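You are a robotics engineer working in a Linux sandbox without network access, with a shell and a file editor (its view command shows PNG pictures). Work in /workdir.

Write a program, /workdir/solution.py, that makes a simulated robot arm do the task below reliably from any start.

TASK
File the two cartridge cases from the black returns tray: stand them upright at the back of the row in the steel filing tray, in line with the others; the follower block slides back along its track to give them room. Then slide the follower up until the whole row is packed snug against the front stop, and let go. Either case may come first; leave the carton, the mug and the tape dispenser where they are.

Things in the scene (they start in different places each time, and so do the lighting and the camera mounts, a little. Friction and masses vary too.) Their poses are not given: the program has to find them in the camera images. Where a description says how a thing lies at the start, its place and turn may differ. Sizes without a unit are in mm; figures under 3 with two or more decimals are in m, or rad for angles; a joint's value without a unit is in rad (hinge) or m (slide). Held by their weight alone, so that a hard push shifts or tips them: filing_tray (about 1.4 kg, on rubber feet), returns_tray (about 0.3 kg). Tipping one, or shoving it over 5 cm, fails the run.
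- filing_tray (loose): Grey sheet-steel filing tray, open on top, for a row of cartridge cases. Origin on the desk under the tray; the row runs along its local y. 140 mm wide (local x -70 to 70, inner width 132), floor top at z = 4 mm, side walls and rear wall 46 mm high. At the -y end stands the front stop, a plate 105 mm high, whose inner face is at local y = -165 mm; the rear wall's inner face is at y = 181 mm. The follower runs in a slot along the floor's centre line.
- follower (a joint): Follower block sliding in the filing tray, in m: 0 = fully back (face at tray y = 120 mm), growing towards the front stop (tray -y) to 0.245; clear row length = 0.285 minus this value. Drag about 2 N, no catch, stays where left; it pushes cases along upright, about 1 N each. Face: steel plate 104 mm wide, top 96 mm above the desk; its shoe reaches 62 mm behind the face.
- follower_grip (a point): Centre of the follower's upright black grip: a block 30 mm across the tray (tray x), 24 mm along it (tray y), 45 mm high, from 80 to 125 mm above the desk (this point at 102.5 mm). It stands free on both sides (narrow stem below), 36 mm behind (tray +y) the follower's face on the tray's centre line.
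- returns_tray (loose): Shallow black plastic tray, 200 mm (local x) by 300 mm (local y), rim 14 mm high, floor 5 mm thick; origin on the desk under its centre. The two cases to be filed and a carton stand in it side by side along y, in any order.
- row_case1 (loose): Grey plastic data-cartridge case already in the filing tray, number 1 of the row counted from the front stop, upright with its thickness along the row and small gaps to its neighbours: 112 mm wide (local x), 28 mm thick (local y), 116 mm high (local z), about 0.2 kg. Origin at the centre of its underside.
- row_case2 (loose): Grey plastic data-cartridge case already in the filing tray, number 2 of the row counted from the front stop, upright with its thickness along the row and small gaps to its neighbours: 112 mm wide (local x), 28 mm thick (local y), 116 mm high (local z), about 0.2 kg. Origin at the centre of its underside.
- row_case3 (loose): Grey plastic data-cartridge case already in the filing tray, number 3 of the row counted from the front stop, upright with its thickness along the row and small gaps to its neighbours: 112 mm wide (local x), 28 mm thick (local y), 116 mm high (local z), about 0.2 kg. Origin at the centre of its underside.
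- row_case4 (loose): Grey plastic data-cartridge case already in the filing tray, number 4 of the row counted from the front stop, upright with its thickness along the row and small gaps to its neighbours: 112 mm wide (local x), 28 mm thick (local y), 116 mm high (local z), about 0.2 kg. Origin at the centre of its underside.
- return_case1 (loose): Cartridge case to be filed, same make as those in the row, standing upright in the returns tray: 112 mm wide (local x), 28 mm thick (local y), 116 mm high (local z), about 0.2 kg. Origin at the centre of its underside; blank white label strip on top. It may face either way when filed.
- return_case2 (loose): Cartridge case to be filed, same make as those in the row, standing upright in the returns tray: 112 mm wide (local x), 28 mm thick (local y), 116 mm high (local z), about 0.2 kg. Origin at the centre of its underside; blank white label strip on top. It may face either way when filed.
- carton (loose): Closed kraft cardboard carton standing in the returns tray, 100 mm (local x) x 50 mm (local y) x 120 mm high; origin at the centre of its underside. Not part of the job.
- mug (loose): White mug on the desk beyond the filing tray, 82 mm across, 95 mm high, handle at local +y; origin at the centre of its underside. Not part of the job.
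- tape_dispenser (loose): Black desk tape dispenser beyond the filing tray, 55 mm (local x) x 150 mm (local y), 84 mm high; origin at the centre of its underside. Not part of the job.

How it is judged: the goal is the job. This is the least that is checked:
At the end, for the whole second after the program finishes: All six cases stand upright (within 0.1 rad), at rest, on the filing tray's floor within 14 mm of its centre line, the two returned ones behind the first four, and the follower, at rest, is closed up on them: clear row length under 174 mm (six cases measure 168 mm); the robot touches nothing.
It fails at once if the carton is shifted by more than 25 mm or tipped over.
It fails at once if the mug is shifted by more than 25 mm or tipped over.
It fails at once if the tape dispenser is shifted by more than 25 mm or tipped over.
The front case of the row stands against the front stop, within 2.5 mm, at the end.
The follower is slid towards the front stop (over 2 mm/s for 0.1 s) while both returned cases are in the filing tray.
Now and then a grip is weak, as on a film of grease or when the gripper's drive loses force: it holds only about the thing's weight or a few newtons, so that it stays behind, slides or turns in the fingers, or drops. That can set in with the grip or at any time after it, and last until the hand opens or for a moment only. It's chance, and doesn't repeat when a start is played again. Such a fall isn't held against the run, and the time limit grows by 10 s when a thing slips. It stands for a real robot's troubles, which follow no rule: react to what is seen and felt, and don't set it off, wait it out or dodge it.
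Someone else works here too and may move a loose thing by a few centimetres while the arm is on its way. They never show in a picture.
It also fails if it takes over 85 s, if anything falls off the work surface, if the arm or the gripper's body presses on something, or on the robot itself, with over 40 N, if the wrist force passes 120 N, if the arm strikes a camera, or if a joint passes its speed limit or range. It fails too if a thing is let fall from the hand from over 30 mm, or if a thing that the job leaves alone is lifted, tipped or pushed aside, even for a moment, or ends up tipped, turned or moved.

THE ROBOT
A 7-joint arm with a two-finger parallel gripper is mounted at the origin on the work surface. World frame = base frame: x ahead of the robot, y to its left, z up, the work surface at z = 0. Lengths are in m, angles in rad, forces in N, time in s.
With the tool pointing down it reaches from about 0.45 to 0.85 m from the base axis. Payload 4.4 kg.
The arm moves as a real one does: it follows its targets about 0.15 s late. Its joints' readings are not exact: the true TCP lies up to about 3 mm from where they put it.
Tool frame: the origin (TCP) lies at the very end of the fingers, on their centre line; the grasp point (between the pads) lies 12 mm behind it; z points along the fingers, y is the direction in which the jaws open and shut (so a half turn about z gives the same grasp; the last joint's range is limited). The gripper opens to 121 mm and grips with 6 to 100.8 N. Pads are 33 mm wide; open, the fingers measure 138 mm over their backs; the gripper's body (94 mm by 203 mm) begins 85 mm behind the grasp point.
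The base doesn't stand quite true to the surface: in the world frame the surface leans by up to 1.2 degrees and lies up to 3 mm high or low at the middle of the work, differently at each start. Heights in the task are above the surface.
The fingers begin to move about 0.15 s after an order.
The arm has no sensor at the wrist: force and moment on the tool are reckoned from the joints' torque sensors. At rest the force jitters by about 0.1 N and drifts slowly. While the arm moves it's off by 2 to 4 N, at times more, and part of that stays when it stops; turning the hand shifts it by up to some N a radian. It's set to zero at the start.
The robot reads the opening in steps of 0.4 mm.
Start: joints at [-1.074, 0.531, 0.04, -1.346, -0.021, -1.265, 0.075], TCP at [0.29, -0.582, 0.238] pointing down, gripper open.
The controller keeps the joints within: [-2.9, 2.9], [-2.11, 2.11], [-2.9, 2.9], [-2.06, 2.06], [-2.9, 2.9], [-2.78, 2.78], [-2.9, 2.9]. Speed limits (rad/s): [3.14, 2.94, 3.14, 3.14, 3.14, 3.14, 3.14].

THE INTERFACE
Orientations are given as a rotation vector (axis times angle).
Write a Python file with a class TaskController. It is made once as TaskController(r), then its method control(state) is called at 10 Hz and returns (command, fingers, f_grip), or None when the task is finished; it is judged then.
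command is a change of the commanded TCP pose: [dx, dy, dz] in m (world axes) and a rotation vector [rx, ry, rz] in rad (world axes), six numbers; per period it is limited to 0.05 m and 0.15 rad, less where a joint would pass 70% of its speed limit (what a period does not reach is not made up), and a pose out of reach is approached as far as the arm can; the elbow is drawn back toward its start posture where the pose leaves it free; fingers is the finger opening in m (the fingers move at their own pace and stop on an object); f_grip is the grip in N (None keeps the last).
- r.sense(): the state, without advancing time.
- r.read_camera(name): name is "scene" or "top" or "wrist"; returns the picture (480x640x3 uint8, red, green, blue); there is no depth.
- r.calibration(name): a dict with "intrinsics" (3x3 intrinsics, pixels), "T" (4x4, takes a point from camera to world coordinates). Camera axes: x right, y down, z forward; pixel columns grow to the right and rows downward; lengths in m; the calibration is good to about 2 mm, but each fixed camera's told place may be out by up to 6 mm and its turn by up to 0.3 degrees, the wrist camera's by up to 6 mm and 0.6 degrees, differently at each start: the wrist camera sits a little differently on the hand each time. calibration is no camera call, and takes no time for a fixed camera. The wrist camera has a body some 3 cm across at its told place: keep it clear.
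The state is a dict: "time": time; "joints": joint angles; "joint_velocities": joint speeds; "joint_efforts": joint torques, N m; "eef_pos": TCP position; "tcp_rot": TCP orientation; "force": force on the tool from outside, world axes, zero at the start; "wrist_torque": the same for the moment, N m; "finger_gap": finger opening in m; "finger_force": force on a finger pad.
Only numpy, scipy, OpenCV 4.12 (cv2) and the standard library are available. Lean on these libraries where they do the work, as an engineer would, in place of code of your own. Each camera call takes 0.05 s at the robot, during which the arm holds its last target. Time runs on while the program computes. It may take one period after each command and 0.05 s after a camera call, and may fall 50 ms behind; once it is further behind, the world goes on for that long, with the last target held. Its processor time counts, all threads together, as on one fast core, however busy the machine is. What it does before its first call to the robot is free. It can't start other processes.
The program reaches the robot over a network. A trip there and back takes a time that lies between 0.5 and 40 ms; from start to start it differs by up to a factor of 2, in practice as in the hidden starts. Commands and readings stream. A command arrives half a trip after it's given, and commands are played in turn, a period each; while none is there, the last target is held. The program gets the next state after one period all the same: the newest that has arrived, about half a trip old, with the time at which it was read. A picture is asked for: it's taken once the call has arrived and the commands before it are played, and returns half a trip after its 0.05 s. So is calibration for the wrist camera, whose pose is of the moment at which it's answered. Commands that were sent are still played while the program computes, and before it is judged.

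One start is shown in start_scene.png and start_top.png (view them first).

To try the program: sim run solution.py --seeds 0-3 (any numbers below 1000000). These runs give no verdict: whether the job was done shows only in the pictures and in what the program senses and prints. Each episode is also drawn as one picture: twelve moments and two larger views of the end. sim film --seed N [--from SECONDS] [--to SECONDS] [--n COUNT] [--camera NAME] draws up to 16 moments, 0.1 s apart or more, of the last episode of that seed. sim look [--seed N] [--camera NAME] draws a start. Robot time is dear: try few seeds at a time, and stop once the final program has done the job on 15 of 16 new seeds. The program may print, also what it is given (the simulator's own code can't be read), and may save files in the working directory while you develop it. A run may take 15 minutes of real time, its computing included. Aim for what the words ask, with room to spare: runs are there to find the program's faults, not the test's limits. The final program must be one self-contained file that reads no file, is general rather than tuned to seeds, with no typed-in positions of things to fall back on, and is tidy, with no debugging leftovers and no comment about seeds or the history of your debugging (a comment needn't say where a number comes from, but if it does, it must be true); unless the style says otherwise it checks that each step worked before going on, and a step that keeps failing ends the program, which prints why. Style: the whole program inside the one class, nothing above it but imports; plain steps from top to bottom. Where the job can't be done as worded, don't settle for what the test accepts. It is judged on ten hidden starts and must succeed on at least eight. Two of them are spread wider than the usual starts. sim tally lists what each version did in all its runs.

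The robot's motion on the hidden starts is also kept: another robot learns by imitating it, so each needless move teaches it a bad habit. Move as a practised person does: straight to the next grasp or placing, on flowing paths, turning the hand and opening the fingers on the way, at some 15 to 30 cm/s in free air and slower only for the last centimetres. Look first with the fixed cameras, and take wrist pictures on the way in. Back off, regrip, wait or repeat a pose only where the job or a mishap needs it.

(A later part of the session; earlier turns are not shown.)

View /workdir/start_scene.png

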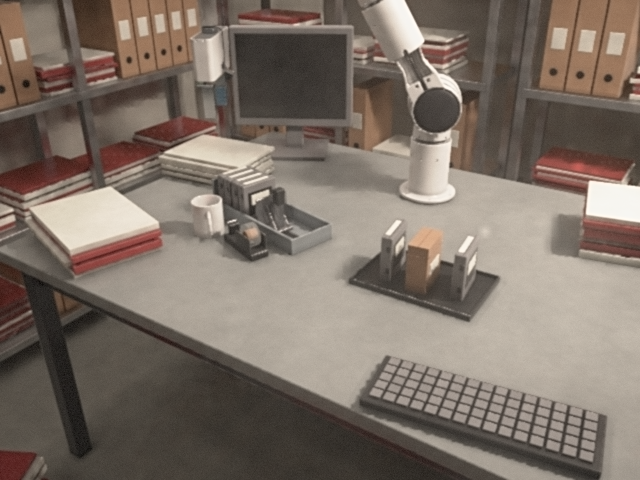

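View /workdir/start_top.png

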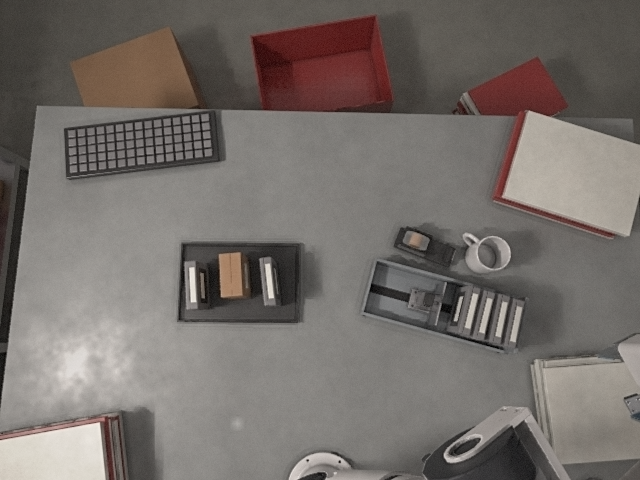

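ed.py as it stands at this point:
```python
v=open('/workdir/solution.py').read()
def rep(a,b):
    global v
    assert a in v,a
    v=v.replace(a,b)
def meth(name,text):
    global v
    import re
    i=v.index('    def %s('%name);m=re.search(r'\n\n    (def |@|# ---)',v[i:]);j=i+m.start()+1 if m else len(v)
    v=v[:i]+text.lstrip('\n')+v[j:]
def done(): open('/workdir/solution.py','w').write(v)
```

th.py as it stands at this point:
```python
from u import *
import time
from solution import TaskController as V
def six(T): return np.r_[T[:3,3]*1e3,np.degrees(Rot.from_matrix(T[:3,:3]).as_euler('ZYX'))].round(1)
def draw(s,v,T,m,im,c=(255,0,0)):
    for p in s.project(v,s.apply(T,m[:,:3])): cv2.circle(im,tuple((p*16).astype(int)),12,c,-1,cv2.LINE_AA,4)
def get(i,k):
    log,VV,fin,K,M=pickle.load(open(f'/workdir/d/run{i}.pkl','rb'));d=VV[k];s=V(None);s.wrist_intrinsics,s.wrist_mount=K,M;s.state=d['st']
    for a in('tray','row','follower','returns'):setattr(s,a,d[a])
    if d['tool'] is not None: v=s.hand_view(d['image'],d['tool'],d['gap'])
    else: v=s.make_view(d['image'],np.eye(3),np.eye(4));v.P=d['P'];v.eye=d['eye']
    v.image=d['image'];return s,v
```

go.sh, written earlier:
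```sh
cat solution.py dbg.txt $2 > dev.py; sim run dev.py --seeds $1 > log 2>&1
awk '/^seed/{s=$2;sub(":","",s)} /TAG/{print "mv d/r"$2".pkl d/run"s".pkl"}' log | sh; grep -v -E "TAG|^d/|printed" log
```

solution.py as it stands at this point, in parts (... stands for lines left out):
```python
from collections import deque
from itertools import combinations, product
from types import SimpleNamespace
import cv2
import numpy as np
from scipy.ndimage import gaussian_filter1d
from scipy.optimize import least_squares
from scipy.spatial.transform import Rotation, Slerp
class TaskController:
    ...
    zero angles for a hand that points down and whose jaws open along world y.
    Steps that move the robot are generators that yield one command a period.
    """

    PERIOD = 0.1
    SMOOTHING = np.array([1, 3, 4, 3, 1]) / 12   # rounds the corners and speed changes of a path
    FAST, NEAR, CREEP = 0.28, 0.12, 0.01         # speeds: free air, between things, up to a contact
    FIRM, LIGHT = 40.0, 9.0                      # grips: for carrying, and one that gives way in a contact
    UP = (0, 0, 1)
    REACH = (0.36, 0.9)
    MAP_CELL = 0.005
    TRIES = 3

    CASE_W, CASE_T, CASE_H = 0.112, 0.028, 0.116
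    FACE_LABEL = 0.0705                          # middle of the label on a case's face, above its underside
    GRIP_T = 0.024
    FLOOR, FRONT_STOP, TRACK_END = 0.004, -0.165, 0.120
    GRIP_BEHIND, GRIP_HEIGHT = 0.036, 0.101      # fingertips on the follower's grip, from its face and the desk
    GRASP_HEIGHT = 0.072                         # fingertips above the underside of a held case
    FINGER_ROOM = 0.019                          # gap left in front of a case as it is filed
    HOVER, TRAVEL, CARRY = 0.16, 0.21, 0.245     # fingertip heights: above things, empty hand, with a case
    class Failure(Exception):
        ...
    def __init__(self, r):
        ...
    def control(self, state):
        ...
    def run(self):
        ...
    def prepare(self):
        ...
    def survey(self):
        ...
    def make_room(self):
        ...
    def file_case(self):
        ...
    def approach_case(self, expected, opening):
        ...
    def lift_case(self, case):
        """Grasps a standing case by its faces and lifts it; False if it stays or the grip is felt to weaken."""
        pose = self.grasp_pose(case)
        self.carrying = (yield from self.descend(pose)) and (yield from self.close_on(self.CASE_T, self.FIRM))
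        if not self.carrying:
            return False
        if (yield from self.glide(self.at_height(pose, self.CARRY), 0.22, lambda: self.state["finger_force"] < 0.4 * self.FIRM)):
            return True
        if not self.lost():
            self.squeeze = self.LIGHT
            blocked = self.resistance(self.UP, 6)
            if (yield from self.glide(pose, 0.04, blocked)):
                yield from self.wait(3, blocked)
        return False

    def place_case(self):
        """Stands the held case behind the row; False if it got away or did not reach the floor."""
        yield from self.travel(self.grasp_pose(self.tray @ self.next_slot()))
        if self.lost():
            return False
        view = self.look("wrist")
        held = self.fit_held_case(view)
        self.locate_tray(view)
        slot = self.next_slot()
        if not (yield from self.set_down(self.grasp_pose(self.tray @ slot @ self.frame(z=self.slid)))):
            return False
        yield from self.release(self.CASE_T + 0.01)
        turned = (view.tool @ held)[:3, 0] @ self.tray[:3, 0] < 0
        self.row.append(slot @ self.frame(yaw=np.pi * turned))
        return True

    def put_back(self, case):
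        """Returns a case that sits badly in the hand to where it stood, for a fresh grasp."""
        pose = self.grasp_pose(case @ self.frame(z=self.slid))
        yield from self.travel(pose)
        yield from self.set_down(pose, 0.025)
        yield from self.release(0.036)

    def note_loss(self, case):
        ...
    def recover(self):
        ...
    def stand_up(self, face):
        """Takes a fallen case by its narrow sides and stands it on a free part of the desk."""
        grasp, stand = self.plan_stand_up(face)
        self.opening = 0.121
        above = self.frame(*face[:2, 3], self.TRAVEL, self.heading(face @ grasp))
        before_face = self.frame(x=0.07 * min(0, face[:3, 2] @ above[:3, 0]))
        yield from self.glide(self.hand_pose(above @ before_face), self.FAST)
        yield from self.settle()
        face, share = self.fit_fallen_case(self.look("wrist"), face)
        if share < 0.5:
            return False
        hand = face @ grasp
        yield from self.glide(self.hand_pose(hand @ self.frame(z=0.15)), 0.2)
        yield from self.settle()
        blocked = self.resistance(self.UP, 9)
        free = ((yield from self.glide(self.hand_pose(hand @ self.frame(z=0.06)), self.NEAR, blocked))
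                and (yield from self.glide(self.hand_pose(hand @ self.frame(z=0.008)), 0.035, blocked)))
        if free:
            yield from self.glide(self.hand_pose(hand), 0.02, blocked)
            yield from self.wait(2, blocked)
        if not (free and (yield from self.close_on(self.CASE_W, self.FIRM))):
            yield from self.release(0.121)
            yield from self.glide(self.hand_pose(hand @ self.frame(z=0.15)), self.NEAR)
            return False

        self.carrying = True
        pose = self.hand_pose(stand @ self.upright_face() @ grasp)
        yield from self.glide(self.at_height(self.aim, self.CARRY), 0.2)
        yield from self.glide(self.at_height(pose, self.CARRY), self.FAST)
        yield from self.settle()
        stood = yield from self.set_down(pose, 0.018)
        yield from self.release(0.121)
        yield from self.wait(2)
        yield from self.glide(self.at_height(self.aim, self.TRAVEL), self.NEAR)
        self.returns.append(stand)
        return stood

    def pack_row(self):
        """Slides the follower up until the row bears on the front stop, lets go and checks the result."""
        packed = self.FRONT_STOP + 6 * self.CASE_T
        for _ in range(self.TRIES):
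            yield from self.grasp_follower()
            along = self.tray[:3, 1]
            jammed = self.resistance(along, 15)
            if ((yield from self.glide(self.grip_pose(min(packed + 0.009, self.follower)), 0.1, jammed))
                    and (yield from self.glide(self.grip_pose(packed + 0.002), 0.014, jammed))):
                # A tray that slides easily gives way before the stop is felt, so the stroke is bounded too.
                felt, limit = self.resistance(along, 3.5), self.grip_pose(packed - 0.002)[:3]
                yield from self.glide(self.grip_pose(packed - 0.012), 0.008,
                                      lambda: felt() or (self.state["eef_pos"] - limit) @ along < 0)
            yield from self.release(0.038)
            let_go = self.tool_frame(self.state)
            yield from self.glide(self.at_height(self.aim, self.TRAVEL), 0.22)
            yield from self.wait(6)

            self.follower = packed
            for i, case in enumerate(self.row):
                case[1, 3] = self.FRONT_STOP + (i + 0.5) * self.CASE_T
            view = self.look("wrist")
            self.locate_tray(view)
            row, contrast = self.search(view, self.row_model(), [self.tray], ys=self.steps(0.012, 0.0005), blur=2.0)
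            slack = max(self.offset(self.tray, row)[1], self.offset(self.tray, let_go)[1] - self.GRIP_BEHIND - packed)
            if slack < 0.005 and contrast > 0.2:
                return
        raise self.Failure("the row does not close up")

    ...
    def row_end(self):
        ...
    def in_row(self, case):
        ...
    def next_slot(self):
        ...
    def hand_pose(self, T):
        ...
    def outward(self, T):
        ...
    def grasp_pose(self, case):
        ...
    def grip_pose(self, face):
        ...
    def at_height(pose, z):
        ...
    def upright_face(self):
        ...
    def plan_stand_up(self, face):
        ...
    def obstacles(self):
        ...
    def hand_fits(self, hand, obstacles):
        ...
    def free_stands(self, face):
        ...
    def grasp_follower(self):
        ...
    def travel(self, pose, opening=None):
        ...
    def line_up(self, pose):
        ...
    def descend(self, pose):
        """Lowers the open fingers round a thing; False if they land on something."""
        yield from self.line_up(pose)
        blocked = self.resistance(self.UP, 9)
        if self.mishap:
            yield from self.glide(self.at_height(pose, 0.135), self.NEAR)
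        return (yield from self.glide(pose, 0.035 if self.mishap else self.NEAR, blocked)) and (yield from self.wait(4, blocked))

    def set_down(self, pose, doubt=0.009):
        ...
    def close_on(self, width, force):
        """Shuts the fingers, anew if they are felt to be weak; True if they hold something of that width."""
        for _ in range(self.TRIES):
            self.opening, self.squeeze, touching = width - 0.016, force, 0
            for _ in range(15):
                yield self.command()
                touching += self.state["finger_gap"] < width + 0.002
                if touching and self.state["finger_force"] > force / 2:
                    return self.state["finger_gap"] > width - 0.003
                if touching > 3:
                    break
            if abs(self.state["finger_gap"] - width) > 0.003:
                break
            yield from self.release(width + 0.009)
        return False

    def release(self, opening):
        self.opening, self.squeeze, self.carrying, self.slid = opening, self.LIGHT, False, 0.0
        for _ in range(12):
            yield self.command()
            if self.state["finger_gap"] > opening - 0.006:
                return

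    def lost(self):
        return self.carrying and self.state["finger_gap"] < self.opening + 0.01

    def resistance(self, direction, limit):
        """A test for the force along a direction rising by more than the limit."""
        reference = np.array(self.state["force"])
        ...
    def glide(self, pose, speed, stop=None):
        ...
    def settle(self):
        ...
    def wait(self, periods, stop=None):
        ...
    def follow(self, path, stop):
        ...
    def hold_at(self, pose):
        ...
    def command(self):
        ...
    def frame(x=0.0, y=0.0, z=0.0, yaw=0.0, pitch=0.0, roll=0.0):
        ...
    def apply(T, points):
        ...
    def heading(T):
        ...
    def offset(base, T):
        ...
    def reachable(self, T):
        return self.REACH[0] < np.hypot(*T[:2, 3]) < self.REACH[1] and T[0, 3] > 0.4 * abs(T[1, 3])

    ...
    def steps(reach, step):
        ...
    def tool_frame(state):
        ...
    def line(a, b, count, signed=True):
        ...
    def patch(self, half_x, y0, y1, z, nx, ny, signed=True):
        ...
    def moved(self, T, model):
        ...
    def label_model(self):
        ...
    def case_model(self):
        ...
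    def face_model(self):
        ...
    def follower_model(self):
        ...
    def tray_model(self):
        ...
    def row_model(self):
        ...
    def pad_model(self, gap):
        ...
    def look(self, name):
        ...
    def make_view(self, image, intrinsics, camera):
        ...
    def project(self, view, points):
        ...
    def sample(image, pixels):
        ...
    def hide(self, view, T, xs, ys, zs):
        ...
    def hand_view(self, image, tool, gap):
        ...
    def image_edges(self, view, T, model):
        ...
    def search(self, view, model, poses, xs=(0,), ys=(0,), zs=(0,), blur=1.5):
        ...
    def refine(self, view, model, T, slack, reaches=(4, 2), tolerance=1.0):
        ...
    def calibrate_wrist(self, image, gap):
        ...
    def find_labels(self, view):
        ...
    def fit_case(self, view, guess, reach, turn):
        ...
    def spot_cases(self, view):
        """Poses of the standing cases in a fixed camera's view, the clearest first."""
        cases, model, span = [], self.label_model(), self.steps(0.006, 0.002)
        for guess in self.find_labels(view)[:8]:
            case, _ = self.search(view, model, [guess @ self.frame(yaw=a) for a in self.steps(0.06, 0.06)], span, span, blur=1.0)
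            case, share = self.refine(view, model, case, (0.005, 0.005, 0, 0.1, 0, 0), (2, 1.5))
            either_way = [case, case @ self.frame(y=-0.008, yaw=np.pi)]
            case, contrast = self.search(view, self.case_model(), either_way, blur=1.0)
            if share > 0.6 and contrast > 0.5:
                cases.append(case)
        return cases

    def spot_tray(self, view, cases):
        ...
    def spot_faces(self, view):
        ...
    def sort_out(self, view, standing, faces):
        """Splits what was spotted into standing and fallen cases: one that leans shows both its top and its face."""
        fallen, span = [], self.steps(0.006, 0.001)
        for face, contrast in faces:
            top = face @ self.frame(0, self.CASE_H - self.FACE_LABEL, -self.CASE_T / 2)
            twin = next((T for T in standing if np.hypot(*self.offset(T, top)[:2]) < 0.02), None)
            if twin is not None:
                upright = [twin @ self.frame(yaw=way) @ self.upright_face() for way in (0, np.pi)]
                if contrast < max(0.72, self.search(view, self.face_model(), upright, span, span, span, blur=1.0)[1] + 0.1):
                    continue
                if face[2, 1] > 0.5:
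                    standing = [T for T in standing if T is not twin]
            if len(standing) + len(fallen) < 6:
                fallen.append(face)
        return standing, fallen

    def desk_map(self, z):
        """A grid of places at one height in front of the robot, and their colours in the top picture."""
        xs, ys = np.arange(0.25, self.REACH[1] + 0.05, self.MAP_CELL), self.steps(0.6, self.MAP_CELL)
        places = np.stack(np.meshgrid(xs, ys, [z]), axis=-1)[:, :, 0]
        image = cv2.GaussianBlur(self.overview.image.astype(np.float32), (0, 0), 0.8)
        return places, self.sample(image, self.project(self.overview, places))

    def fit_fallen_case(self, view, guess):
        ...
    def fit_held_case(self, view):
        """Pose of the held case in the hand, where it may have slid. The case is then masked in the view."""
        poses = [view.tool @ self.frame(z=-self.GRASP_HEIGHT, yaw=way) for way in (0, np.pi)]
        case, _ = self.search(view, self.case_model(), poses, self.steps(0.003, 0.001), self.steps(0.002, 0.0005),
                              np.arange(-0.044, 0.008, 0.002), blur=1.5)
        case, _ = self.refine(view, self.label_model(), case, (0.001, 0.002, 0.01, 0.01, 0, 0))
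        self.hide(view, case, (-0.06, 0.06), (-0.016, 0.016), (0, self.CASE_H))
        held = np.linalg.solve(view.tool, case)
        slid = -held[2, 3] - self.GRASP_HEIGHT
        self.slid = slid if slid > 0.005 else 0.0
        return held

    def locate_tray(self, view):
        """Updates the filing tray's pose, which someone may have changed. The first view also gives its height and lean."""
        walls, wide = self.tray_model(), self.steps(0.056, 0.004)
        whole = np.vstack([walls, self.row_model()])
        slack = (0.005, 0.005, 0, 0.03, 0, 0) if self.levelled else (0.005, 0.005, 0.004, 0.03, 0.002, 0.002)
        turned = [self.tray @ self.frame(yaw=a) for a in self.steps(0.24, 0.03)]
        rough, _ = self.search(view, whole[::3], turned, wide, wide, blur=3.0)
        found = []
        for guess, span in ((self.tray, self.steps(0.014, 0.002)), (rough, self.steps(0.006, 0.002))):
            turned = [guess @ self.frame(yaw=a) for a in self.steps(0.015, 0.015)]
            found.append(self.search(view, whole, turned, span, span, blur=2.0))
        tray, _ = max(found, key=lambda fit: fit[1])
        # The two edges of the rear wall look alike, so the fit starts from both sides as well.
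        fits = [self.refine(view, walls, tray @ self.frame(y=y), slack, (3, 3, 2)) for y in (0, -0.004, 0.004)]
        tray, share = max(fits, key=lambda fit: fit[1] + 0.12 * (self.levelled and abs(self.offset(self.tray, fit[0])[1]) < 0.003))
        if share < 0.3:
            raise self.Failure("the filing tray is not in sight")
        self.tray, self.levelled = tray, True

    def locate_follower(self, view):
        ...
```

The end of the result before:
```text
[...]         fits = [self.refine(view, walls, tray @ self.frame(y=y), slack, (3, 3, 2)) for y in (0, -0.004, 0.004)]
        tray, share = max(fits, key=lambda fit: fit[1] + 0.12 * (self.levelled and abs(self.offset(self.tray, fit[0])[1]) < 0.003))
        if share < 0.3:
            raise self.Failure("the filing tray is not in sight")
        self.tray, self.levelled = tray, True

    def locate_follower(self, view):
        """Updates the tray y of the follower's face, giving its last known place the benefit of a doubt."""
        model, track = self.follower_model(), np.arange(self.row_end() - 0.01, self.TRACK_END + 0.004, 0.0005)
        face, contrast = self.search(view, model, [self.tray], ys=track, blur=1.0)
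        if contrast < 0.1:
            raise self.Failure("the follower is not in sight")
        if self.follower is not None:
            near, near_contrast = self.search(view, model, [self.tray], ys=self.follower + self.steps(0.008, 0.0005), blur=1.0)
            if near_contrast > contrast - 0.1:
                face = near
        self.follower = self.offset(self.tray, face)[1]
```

```bash
cd /workdir; python3 - <<'E'
from ed import *
meth('set_down','''
    def set_down(self, pose, speed, doubt):
        """Lowers the held case until it is felt to stand, slowly from `doubt` above the pose.
        False if it is lost or caught on something."""
        yield from self.line_up(pose)
        stages = ((doubt, speed, 8, self.FIRM), (doubt - 0.003, 0.016, 7, self.FIRM),
                  (doubt - 0.008, 0.016, 5, self.LIGHT), (-0.018 - self.slid, self.CREEP, 3, self.LIGHT))
        for above, pace, force, squeeze in stages:
            self.squeeze = squeeze
            if not (yield from self.glide(self.at_height(pose, pose[2] + above), pace, self.resistance(self.UP, force))):
                break
        self.squeeze = self.FIRM
        return not self.lost() and self.state["eef_pos"][2] < pose[2] + doubt + 0.015
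''')
rep("""        held = self.fit_held_case(view)
""","""        held, seated = self.fit_held_case(view)
""")
rep("""        if not (yield from self.set_down(self.grasp_pose(self.tray @ slot @ self.frame(z=self.slid)))):
""","""        pose = self.grasp_pose(self.tray @ slot @ self.frame(z=self.slid))
        if not (yield from self.set_down(pose, 0.16 if seated else self.WARY, 0.009)):
""")
rep("set_down(pose, 0.025)","set_down(pose, self.NEAR, 0.025)");rep("set_down(pose, 0.018)","set_down(pose, 0.16, 0.018)")
rep("""Pose of the held case in the hand, where it may have slid. The case is then masked in the view.""","""Pose of the held case in the hand, and whether it still sits as grasped. Masks the case in the view.""")
rep("case, _ = self.refine(view, self.label_model(), case, (0.001,","case, share = self.refine(view, self.label_model(), case, (0.001,")
rep("        return held\n","        return held, share > 0.7 and slid < 0.008\n")
rep("    FIRM, LIGHT =","    WARY = 0.035                                 # speed between things after a mishap\n    FIRM, LIGHT =")
rep("0.035 if self.mishap","self.WARY if self.mishap");rep("z=0.008)), 0.035,","z=0.008)), self.WARY,")
rep(""", 0.22, lambda: self.state["finger_force"] < 0.4 * self.FIRM)):""",""", 0.22, self.grip_weak)):""")
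rep("""touching and self.state["finger_force"] > force / 2:""","""touching and not self.grip_weak():""")
rep("    def lost(self):",'''    def grip_weak(self):
        return self.state["finger_force"] < 0.6 * self.squeeze

    def lost(self):''')
rep("""            if slack < 0.005 and contrast > 0.2:
                return
""","""            if slack < 0.005 and contrast > 0.2:
                return
            self.locate_follower(view)
""")
rep("""        tray, share = max(fits, key=lambda fit: fit[1] + 0.12 * (self.levelled and abs(self.offset(self.tray, fit[0])[1]) < 0.003))
""","""        unmoved = [self.levelled and abs(self.offset(self.tray, T)[1]) < 0.003 for T, _ in fits]
        tray, share = fits[np.argmax([share + 0.12 * stayed for (_, share), stayed in zip(fits, unmoved)])]
""")
done()
E
sed -i "s/None if r is None else six(r)/six(r[0]),r[1]/" dbg.txt
cat > st.txt <<'E'

def run(s):
    s.prepare();p=s.shs[-1];s.survey();v=s.overview
    print('S pad',p,'tray',s.shs[-1],len(s.row),np.round([s.search(v,s.case_model(),[c],blur=1)[1] for c in s.spot_cases(v)],2),six(s.tray)[[0,1,3]],[six(T)[[0,1,3]].tolist() for T in s.returns])
    return
    yield
TaskController.run=run
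E
sh go.sh 100-139 st.txt | grep -E "S pad|Stop|rror"
```

```text
    S pad 0.98 tray 0.79 4 [0.6  0.73 0.65 0.6  0.72 0.68] [ 485.6 -187.6  -13.1] [[536.2, 153.5, -6.6], [540.2, 327.6, -9.9]]
    S pad 0.91 tray 0.72 4 [0.61 0.68 0.67 0.74 0.66 0.72] [552.1 310.2   2.6] [[595.4, -234.8, 0.4], [611.9, -162.6, -3.3]]
    S pad 0.85 tray 0.78 4 [0.67 0.71 0.64 0.71 0.7  0.66 0.61] [442.7 -89.3  -5.7] [[541.4, 222.3, 40.5], [492.4, 308.4, -152.0]]
    S pad 0.87 tray 0.77 4 [0.69 0.72 0.72 0.73 0.69 0.7 ] [458.3 266.5  10.2] [[431.2, -359.7, -1.7], [419.0, -177.8, -7.6]]
    S pad 0.8 tray 0.76 4 [0.74 0.73 0.65 0.63 0.69 0.61] [ 625.4 -123.7  -10.6] [[522.9, 288.7, 9.3], [477.8, 369.5, 18.1]]
    S pad 1.0 tray 0.68 4 [0.73 0.59 0.66 0.74 0.64 0.68] [ 574.5 -105.3   -0. ] [[468.2, 292.9, -2.2], [476.3, 363.1, 167.5]]
    S pad 1.0 tray 0.71 4 [0.67 0.65 0.69 0.7  0.68 0.66] [576.2 221.   -1.1] [[505.9, -243.8, -9.4], [554.9, -188.0, 161.5]]
    S pad 0.96 tray 0.77 4 [0.63 0.64 0.71 0.64 0.69 0.71] [ 552.  -229.5    6.7] [[609.6, 134.5, 32.4], [472.6, 261.3, -159.7]]
    S pad 1.0 tray 0.67 4 [0.6  0.73 0.65 0.73 0.74 0.67] [ 650.8 -155.7   -4.3] [[427.5, 60.9, -5.1], [414.7, 239.9, -9.9]]
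    S pad 0.89 tray 0.76 4 [0.66 0.65 0.7  0.63 0.65 0.73] [430.7 219.   -5. ] [[472.7, -301.1, 152.0], [477.3, -225.8, -8.1]]
    S pad 1.0 tray 0.76 4 [0.67 0.66 0.69 0.67 0.73 0.67 0.62] [482.4 257.1   0.2] [[559.6, -186.7, 14.2], [553.0, -104.0, -144.4]]
    S pad 0.83 tray 0.59 4 [0.7  0.68 0.69 0.68 0.7  0.63] [ 597.3 -236.1    4.4] [[679.1, 179.6, 37.4], [609.8, 238.0, -134.3]]
    S pad 0.98 tray 0.72 4 [0.73 0.66 0.76 0.68 0.56 0.7 ] [ 533.  -189.3  -13.9] [[449.9, 161.1, -11.2], [475.9, 340.1, -8.8]]
    S pad 0.83 tray 0.74 4 [0.65 0.68 0.65 0.68 0.7  0.6 ] [ 563.6 -228.5    2.9] [[603.2, 195.8, 5.0], [639.8, 291.5, 12.9]]
    S pad 0.98 tray 0.78 4 [0.7  0.73 0.72 0.65 0.69 0.63] [538.  150.7   6.1] [[461.2, -403.5, -22.5], [472.4, -337.1, 158.4]]
    S pad 0.89 tray 0.78 4 [0.61 0.58 0.66 0.67 0.67 0.7 ] [544.3 270.8   9.4] [[646.0, -79.3, 1.0], [616.0, 6.8, 4.5]]
    S pad 0.87 tray 0.74 4 [0.6  0.7  0.6  0.65 0.7  0.67] [457.  -98.7  12.7] [[423.5, 318.1, 27.7], [400.5, 405.4, 20.1]]
    S pad 0.83 tray 0.75 4 [0.71 0.72 0.68 0.66 0.66 0.59 0.57] [578.4 -85.   -4.4] [[473.2, 301.2, -17.0], [472.2, 389.3, -7.6]]
    S pad 0.91 tray 0.79 4 [0.71 0.73 0.74 0.66 0.65 0.75] [492.9 142.2  -8.2] [[554.0, -302.6, -2.4], [550.9, -219.3, 161.7]]
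    S pad 0.98 tray 0.78 4 [0.65 0.7  0.75 0.73 0.75 0.71] [ 481.6 -282.   -10.3] [[530.5, 122.3, -10.3], [563.8, 213.2, -10.8]]
    S pad 1.0 tray 0.7 4 [0.66 0.64 0.7  0.62 0.69 0.71] [ 592.8 -208.7    4.5] [[661.7, 214.5, 13.8], [643.2, 301.0, 16.4]]
    S pad 0.8 tray 0.75 4 [0.73 0.71 0.62 0.64 0.68 0.67] [ 503.  -269.     2.1] [[532.0, 100.7, 11.0], [496.8, 184.8, 0.4]]
    S pad 1.0 tray 0.82 4 [0.59 0.63 0.63 0.69 0.66 0.69] [ 463.4 -148.6   -8.4] [[494.9, 138.1, -15.9], [484.4, 222.4, -177.7]]
    S pad 0.98 tray 0.74 4 [0.69 0.64 0.73 0.69 0.66 0.74] [493.6 225.1  -8.8] [[558.2, -229.1, -10.4], [595.1, -132.8, 6.4]]
    S pad 0.96 tray 0.83 4 [0.67 0.73 0.65 0.69 0.66 0.69] [454.4 133.6   6.9] [[526.7, -291.2, 151.0], [514.5, -205.1, -3.4]]
    S pad 1.0 tray 0.79 4 [0.64 0.6  0.6  0.53 0.67 0.71] [ 633.4 -116.2   -9.3] [[403.7, 220.6, 8.0], [426.9, 313.2, 12.0]]
    S pad 1.0 tray 0.68 4 [0.66 0.73 0.65 0.67 0.72 0.7 ] [ 565.6 -209.8   13.8] [[594.8, 87.3, 2.1], [618.8, 269.0, -17.9]]
    S pad 1.0 tray 0.72 4 [0.68 0.66 0.69 0.65 0.72 0.75] [ 545.  -185.7   11.8] [[580.3, 302.3, 2.0], [580.5, 379.7, -176.1]]
    S pad 0.87 tray 0.7 4 [0.64 0.68 0.66 0.66 0.63 0.62 0.6 ] [561.8 232.2  -2.5] [[625.6, -264.6, 4.2], [615.3, -159.5, -173.3]]
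    S pad 1.0 tray 0.73 4 [0.65 0.64 0.66 0.64 0.74 0.71] [480.3 267.5  11.4] [[441.5, -246.1, -6.3], [453.6, -166.9, -4.0]]
    S pad 0.89 tray 0.77 4 [0.67 0.67 0.7  0.66 0.63 0.67] [544.7 128.6  -2.5] [[448.9, -357.2, -4.6], [471.1, -275.4, -18.2]]
    S pad 0.91 tray 0.76 4 [0.72 0.7  0.71 0.7  0.7  0.63] [ 474.2 -222.4  -10.1] [[543.7, 208.1, 5.0], [533.1, 284.4, -175.6]]
    S pad 1.0 tray 0.76 4 [0.66 0.7  0.71 0.71 0.7  0.66] [496.1 201.   11.1] [[471.1, -295.8, 39.6], [423.5, -229.6, 14.7]]
    S pad 0.98 tray 0.76 4 [0.64 0.58 0.62 0.72 0.65 0.72] [ 663.8 -105.2    2.1] [[659.6, 232.9, 12.2], [605.1, 281.8, 15.3]]
    S pad 0.85 tray 0.77 4 [0.69 0.67 0.66 0.7  0.65 0.66] [476.8 276.4   8.2] [[531.6, -288.5, -0.7], [538.3, -111.4, -13.3]]
    S pad 0.98 tray 0.73 4 [0.65 0.64 0.57 0.71 0.63 0.73] [ 598.5 -117.8   14.2] [[557.6, 271.6, -1.6], [552.0, 349.5, -170.6]]
    S pad 0.93 tray 0.75 4 [0.71 0.7  0.61 0.66 0.61 0.66 0.55] [ 535.4 -190.3   -3.7] [[592.1, 114.1, 6.9], [579.9, 280.1, 20.7]]
    S pad 0.83 tray 0.7 4 [0.7  0.7  0.66 0.63 0.69 0.63] [ 537.1 -175.9    3.6] [[534.9, 195.7, -126.6], [495.5, 261.9, 35.0]]
    S pad 0.98 tray 0.75 4 [0.64 0.53 0.7  0.68 0.64 0.65] [ 553.5 -125.8   12.7] [[607.6, 181.2, 176.9], [616.7, 252.2, -169.6]]
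    S pad 0.89 tray 0.7 4 [0.64 0.7  0.72 0.71 0.62 0.71] [ 434.8 -304.8  -12.1] [[483.2, 158.6, -6.4], [507.2, 319.0, -12.5]]
```

```bash
cd /workdir; cat > t11.py <<'E'
from th import *
import solution,builtins
L=[];lo=[]
for i in range(100,140):
    s,v=get(i,0);s.look=lambda n:v;s.mishap=True;s.survey();C=s.spot_cases(v)
    lo.append(min(s.refine(v,s.label_model(),c,[0]*6,(1.5,))[1] for c in C[:6]))
    if s.fallen or len(s.returns)!=2: print(i,'FALSE',len(s.fallen))
    if len(C)>6:
        o=v.image.copy()
        for j,c in enumerate(C):draw(s,v,c,s.label_model(),o,(255,0,0) if j>5 else (0,255,0))
        L.append(o)
print(np.sort(lo)[:6]);save('w',grid(L,3))
E
OPENBLAS_NUM_THREADS=1 python3 t11.py
```

View /workdir/pics/w.png

```text
[0.6765 0.6765 0.7647 0.7647 0.7941 0.7941]
```

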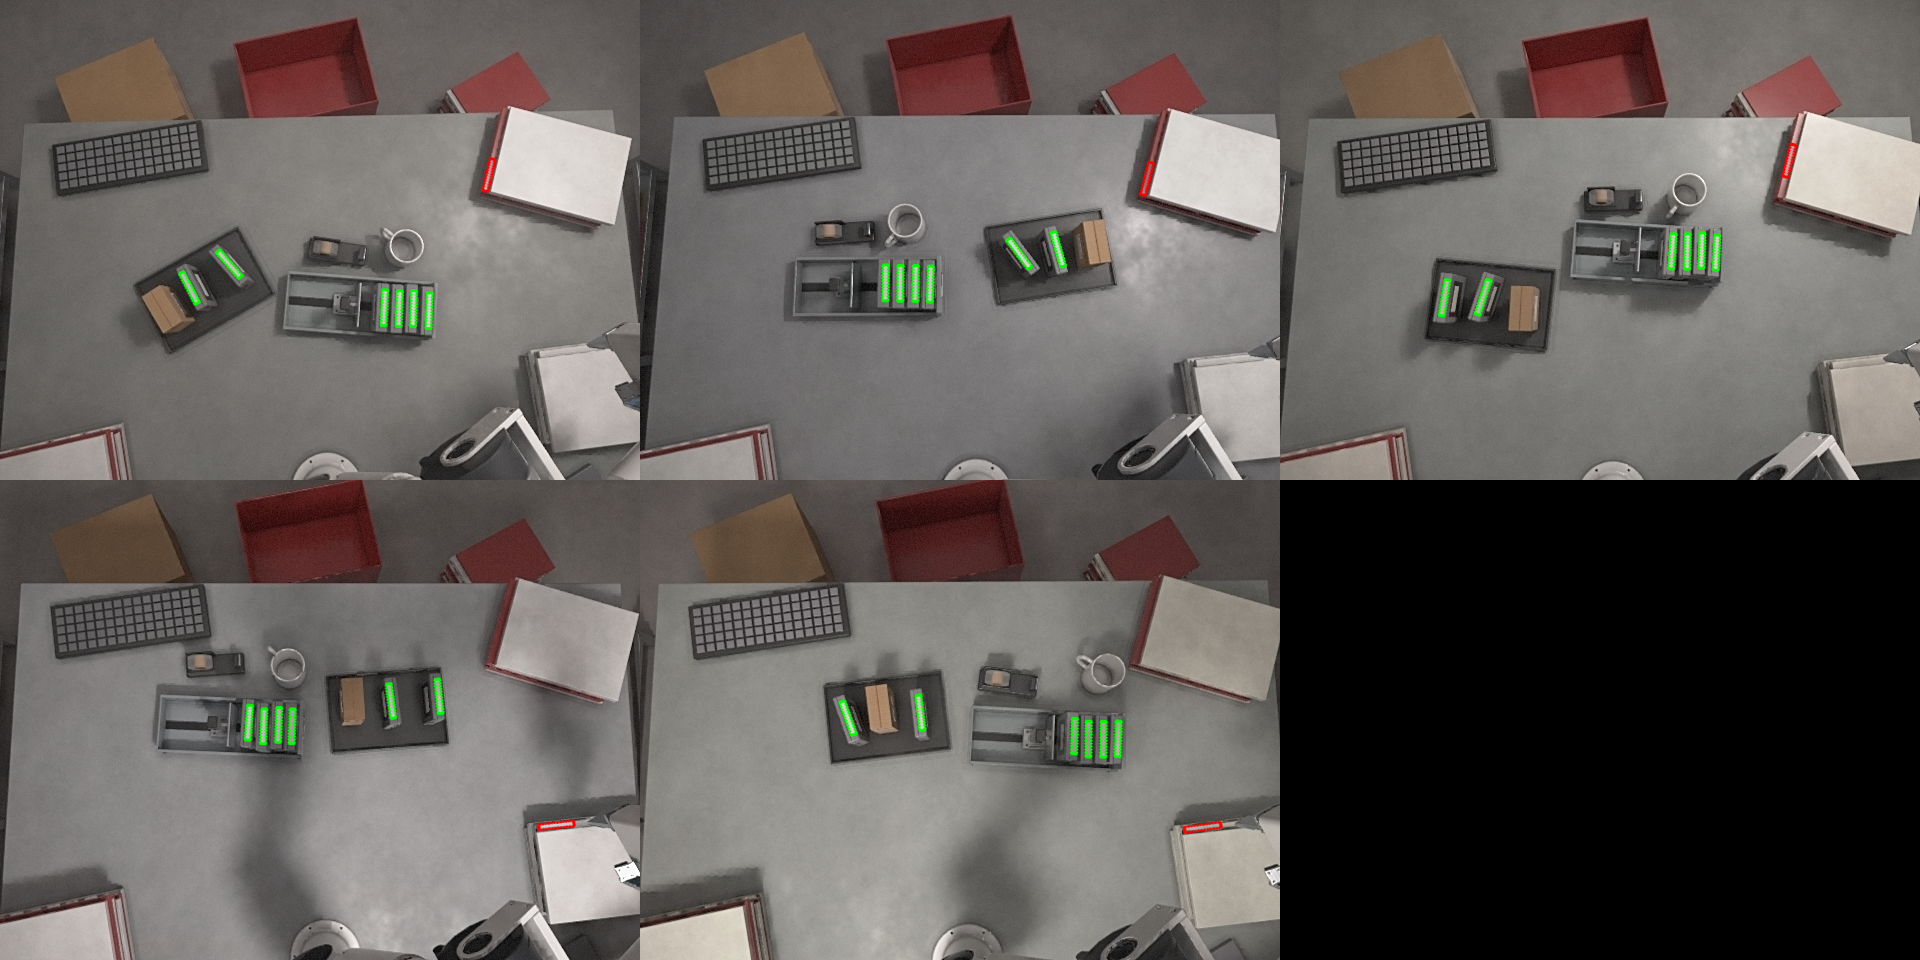

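```bash
cd /workdir; python3 - <<'E'
from ed import *
rep("(0.36, 0.9)","(0.36, 0.85)");rep("> 0.4 * abs","> 0.6 * abs");rep("self.REACH[1] + 0.05","self.REACH[1] + 0.1")
rep("share > 0.6 and contrast > 0.5:","share > 0.55 and contrast > 0.45:")
rep("""            if len(standing) + len(fallen) < 6:
                fallen.append(face)
        return standing, fallen""","""            if len(standing) + len(fallen) < 6 or contrast > 0.78:
                fallen.append(face)
        return standing[:6 - len(fallen)], fallen""")
done()
E
sed -i 's/;save(.w.,grid(L,3))/;print(len(L))/' t11.py; OPENBLAS_NUM_THREADS=1 python3 t11.py; sh go.sh 200-205 | grep -v -E "release at|tray \[|drawn"
```

```text
seed 200: ran (32.27 s, 0.83 s of it while the program computed)
  peaks (forces smoothed over 0.04 s; joint_speed as a share of its limit): {'wrist_N': 12.12, 'joint_speed': 0.15}
    0.0   fol -21.5 0.49 rowend -30.5
    2.8   fol -22.5 0.67 rowend -30.5
    7.7 case [513.3 310.6  -2.8   8.    0.    0. ] 0.9 moved [ 3.72  4.45 -6.78]
    12.2 held [  0.4   0.2 -67.7  -0.2   0.    0. ] True 0.89
    13.9   down dz 4.9 [ 0.16 -1.1   2.2 ] True
    16.8 case [ 524.8  406.4   -3.3 -162.9    0.     0. ] 0.91 moved [ 4.34  2.57 -7.33]
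    21.5 held [ -0.4   0.9 -71.2 179.9   0.    0. ] True 0.88
    24.0   down dz -4.0 [-0.49 -0.79  1.61] True
    25.4   fol 86.0 0.54 rowend 63.5
    Done: six cases are packed against the front stop.
seed 201: ran (30.77 s, 0.82 s of it while the program computed)
  peaks (forces smoothed over 0.04 s; joint_speed as a share of its limit): {'wrist_N': 18.27, 'joint_speed': 0.34}
    0.0   fol 22.7 0.61 rowend -33.3
    2.5   fol 22.7 0.64 rowend -33.3
    6.6 case [476.2  77.5  -2.8 -20.1   0.    0. ] 1.0 moved [-1.58 -3.31 -6.81]
    10.6 held [ -0.5   0.1 -73.6   0.1   0.    0. ] True 1.0
    13.0   down dz -2.1 [-2.32  2.34 14.3 ] True
    15.9 case [515.9 250.   -0.4 -12.7   0.    0. ] 1.0 moved [-1.25 -2.55 -4.43]
    20.4 held [ -0.1   0.  -70.4   0.    0.    0. ] True 1.0
    22.7   down dz -1.7 [-2.6  0.5 12.7] True
    24.2   fol 82.2 0.63 rowend 60.7
    Done: six cases are packed against the front stop.
seed 202: ran (30.87 s, 0.82 s of it while the program computed)
  peaks (forces smoothed over 0.04 s; joint_speed as a share of its limit): {'wrist_N': 16.27, 'joint_speed': 0.21}
    0.0   fol 35.1 0.68 rowend -30.9
    2.8   fol 34.6 0.65 rowend -30.9
    7.1 case [486.8 170.6   0.3   5.4   0.    0. ] 1.0 moved [-2.05  0.1  -3.69]
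    11.3 held [ -0.    0.  -74.    0.2   0.    0. ] True 0.9
    13.6   down dz -1.3 [-4.23  2.1  10.76] True
    16.3 case [452.7 258.    1.6 178.3   0.    0. ] 1.0 moved [-1.68 -0.39 -2.41]
    20.6 held [  -0.1    0.1  -72.  -179.8    0.     0. ] True 0.93
    22.8   down dz -0.2 [-5.03  1.29 12.41] True
    24.3   fol 85.1 0.64 rowend 63.1
    Done: six cases are packed against the front stop.
seed 203: ran (35.43 s, 0.89 s of it while the program computed)
  peaks (forces smoothed over 0.04 s; joint_speed as a share of its limit): {'wrist_N': 17.22, 'joint_speed': 0.26}
    0.0   fol -15.8 0.69 rowend -29.8
    2.9   fol -17.3 0.6 rowend -29.8
    7.4 case [481.2 213.3  -2.5 -27.9   0.    0. ] 1.0 moved [ 1.98 -7.96 -6.51]
    11.1 case [481.3 213.6  -2.2 -28.    0.    0. ] 1.0 moved [0.09 0.26 0.31]
    15.1 held [ -0.2   0.2 -69.5   0.    0.   -0. ] True 1.0
    17.4   down dz -1.6 [ 2.45 -0.7   1.83] True
    20.3 case [518.9 379.2  -4.7 171.8   0.    0. ] 1.0 moved [ 2.35 -9.23 -8.72]
    24.8 held [ -0.8   0.5 -69.1 179.9   0.    0. ] True 0.88
    27.2   down dz -2.7 [ 2.11 -1.33  3.69] True
    28.6   fol 86.7 0.54 rowend 64.2
    Done: six cases are packed against the front stop.
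seed 204: ran (31.84 s, 0.88 s of it while the program computed)
  peaks (forces smoothed over 0.04 s; joint_speed as a share of its limit): {'wrist_N': 18.17, 'joint_speed': 0.18}
    0.0   fol -1.6 0.79 rowend -30.1
    2.9   fol -5.1 0.59 rowend -30.1
    7.3 case [517.9 205.4   2.3 175.9   0.    0. ] 1.0 moved [-5.39  1.51 -1.71]
    11.4 held [  0.4   0.  -72.4 179.9   0.    0. ] True 0.93
    13.7   down dz -1.5 [-0.88 -0.75  5.04] True
    16.7 case [531.2 400.4   4.4  -6.9   0.    0. ] 1.0 moved [-5.07  1.58  0.44]
    21.4 held [  0.5  -0.2 -69.7  -0.    0.   -0. ] True 1.0
    23.6   down dz -0.5 [-0.37  0.15  3.79] True
    25.0   fol 86.9 0.58 rowend 63.9
    Done: six cases are packed against the front stop.
seed 205: ran (35.42 s, 0.83 s of it while the program computed)
  peaks (forces smoothed over 0.04 s; joint_speed as a share of its limit): {'wrist_N': 17.71, 'joint_speed': 0.16}
    0.0   fol 1.9 0.59 rowend -32.1
    2.7   fol 1.4 0.55 rowend -32.1
    7.3 case [ 511.1  212.6   -1.6 -158.9    0.     0. ] 1.0 moved [-2.08 -5.6  -5.62]
    11.7 held [ -2.    1.5 -87.1 179.9   0.    0. ] False 0.8
    17.7   down dz -18.1 [-3.08  1.16 11.16] True
    20.6 case [454.2 292.8  -0.5  12.6   0.    0. ] 1.0 moved [-1.89 -4.23 -4.52]
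    25.2 held [  1.    0.2 -67.4   0.1   0.    0. ] True 0.89
    27.4   down dz -1.6 [-3.6   2.53 17.  ] True
    28.8   fol 84.9 0.52 rowend 61.9
    Done: six cases are packed against the front stop.
6 run
Traceback (most recent call last):
  File "/workdir/t11.py", line 5, in <module>
    s,v=get(i,0);s.look=lambda n:v;s.mishap=True;s.survey();C=s.spot_cases(v)
                                                 ~~~~~~~~^^
  File "/workdir/solution.py", line 99, in survey
    raise self.Failure("the row in the filing tray is in disorder")
solution.TaskController.Failure: the row in the filing tray is in disorder
```

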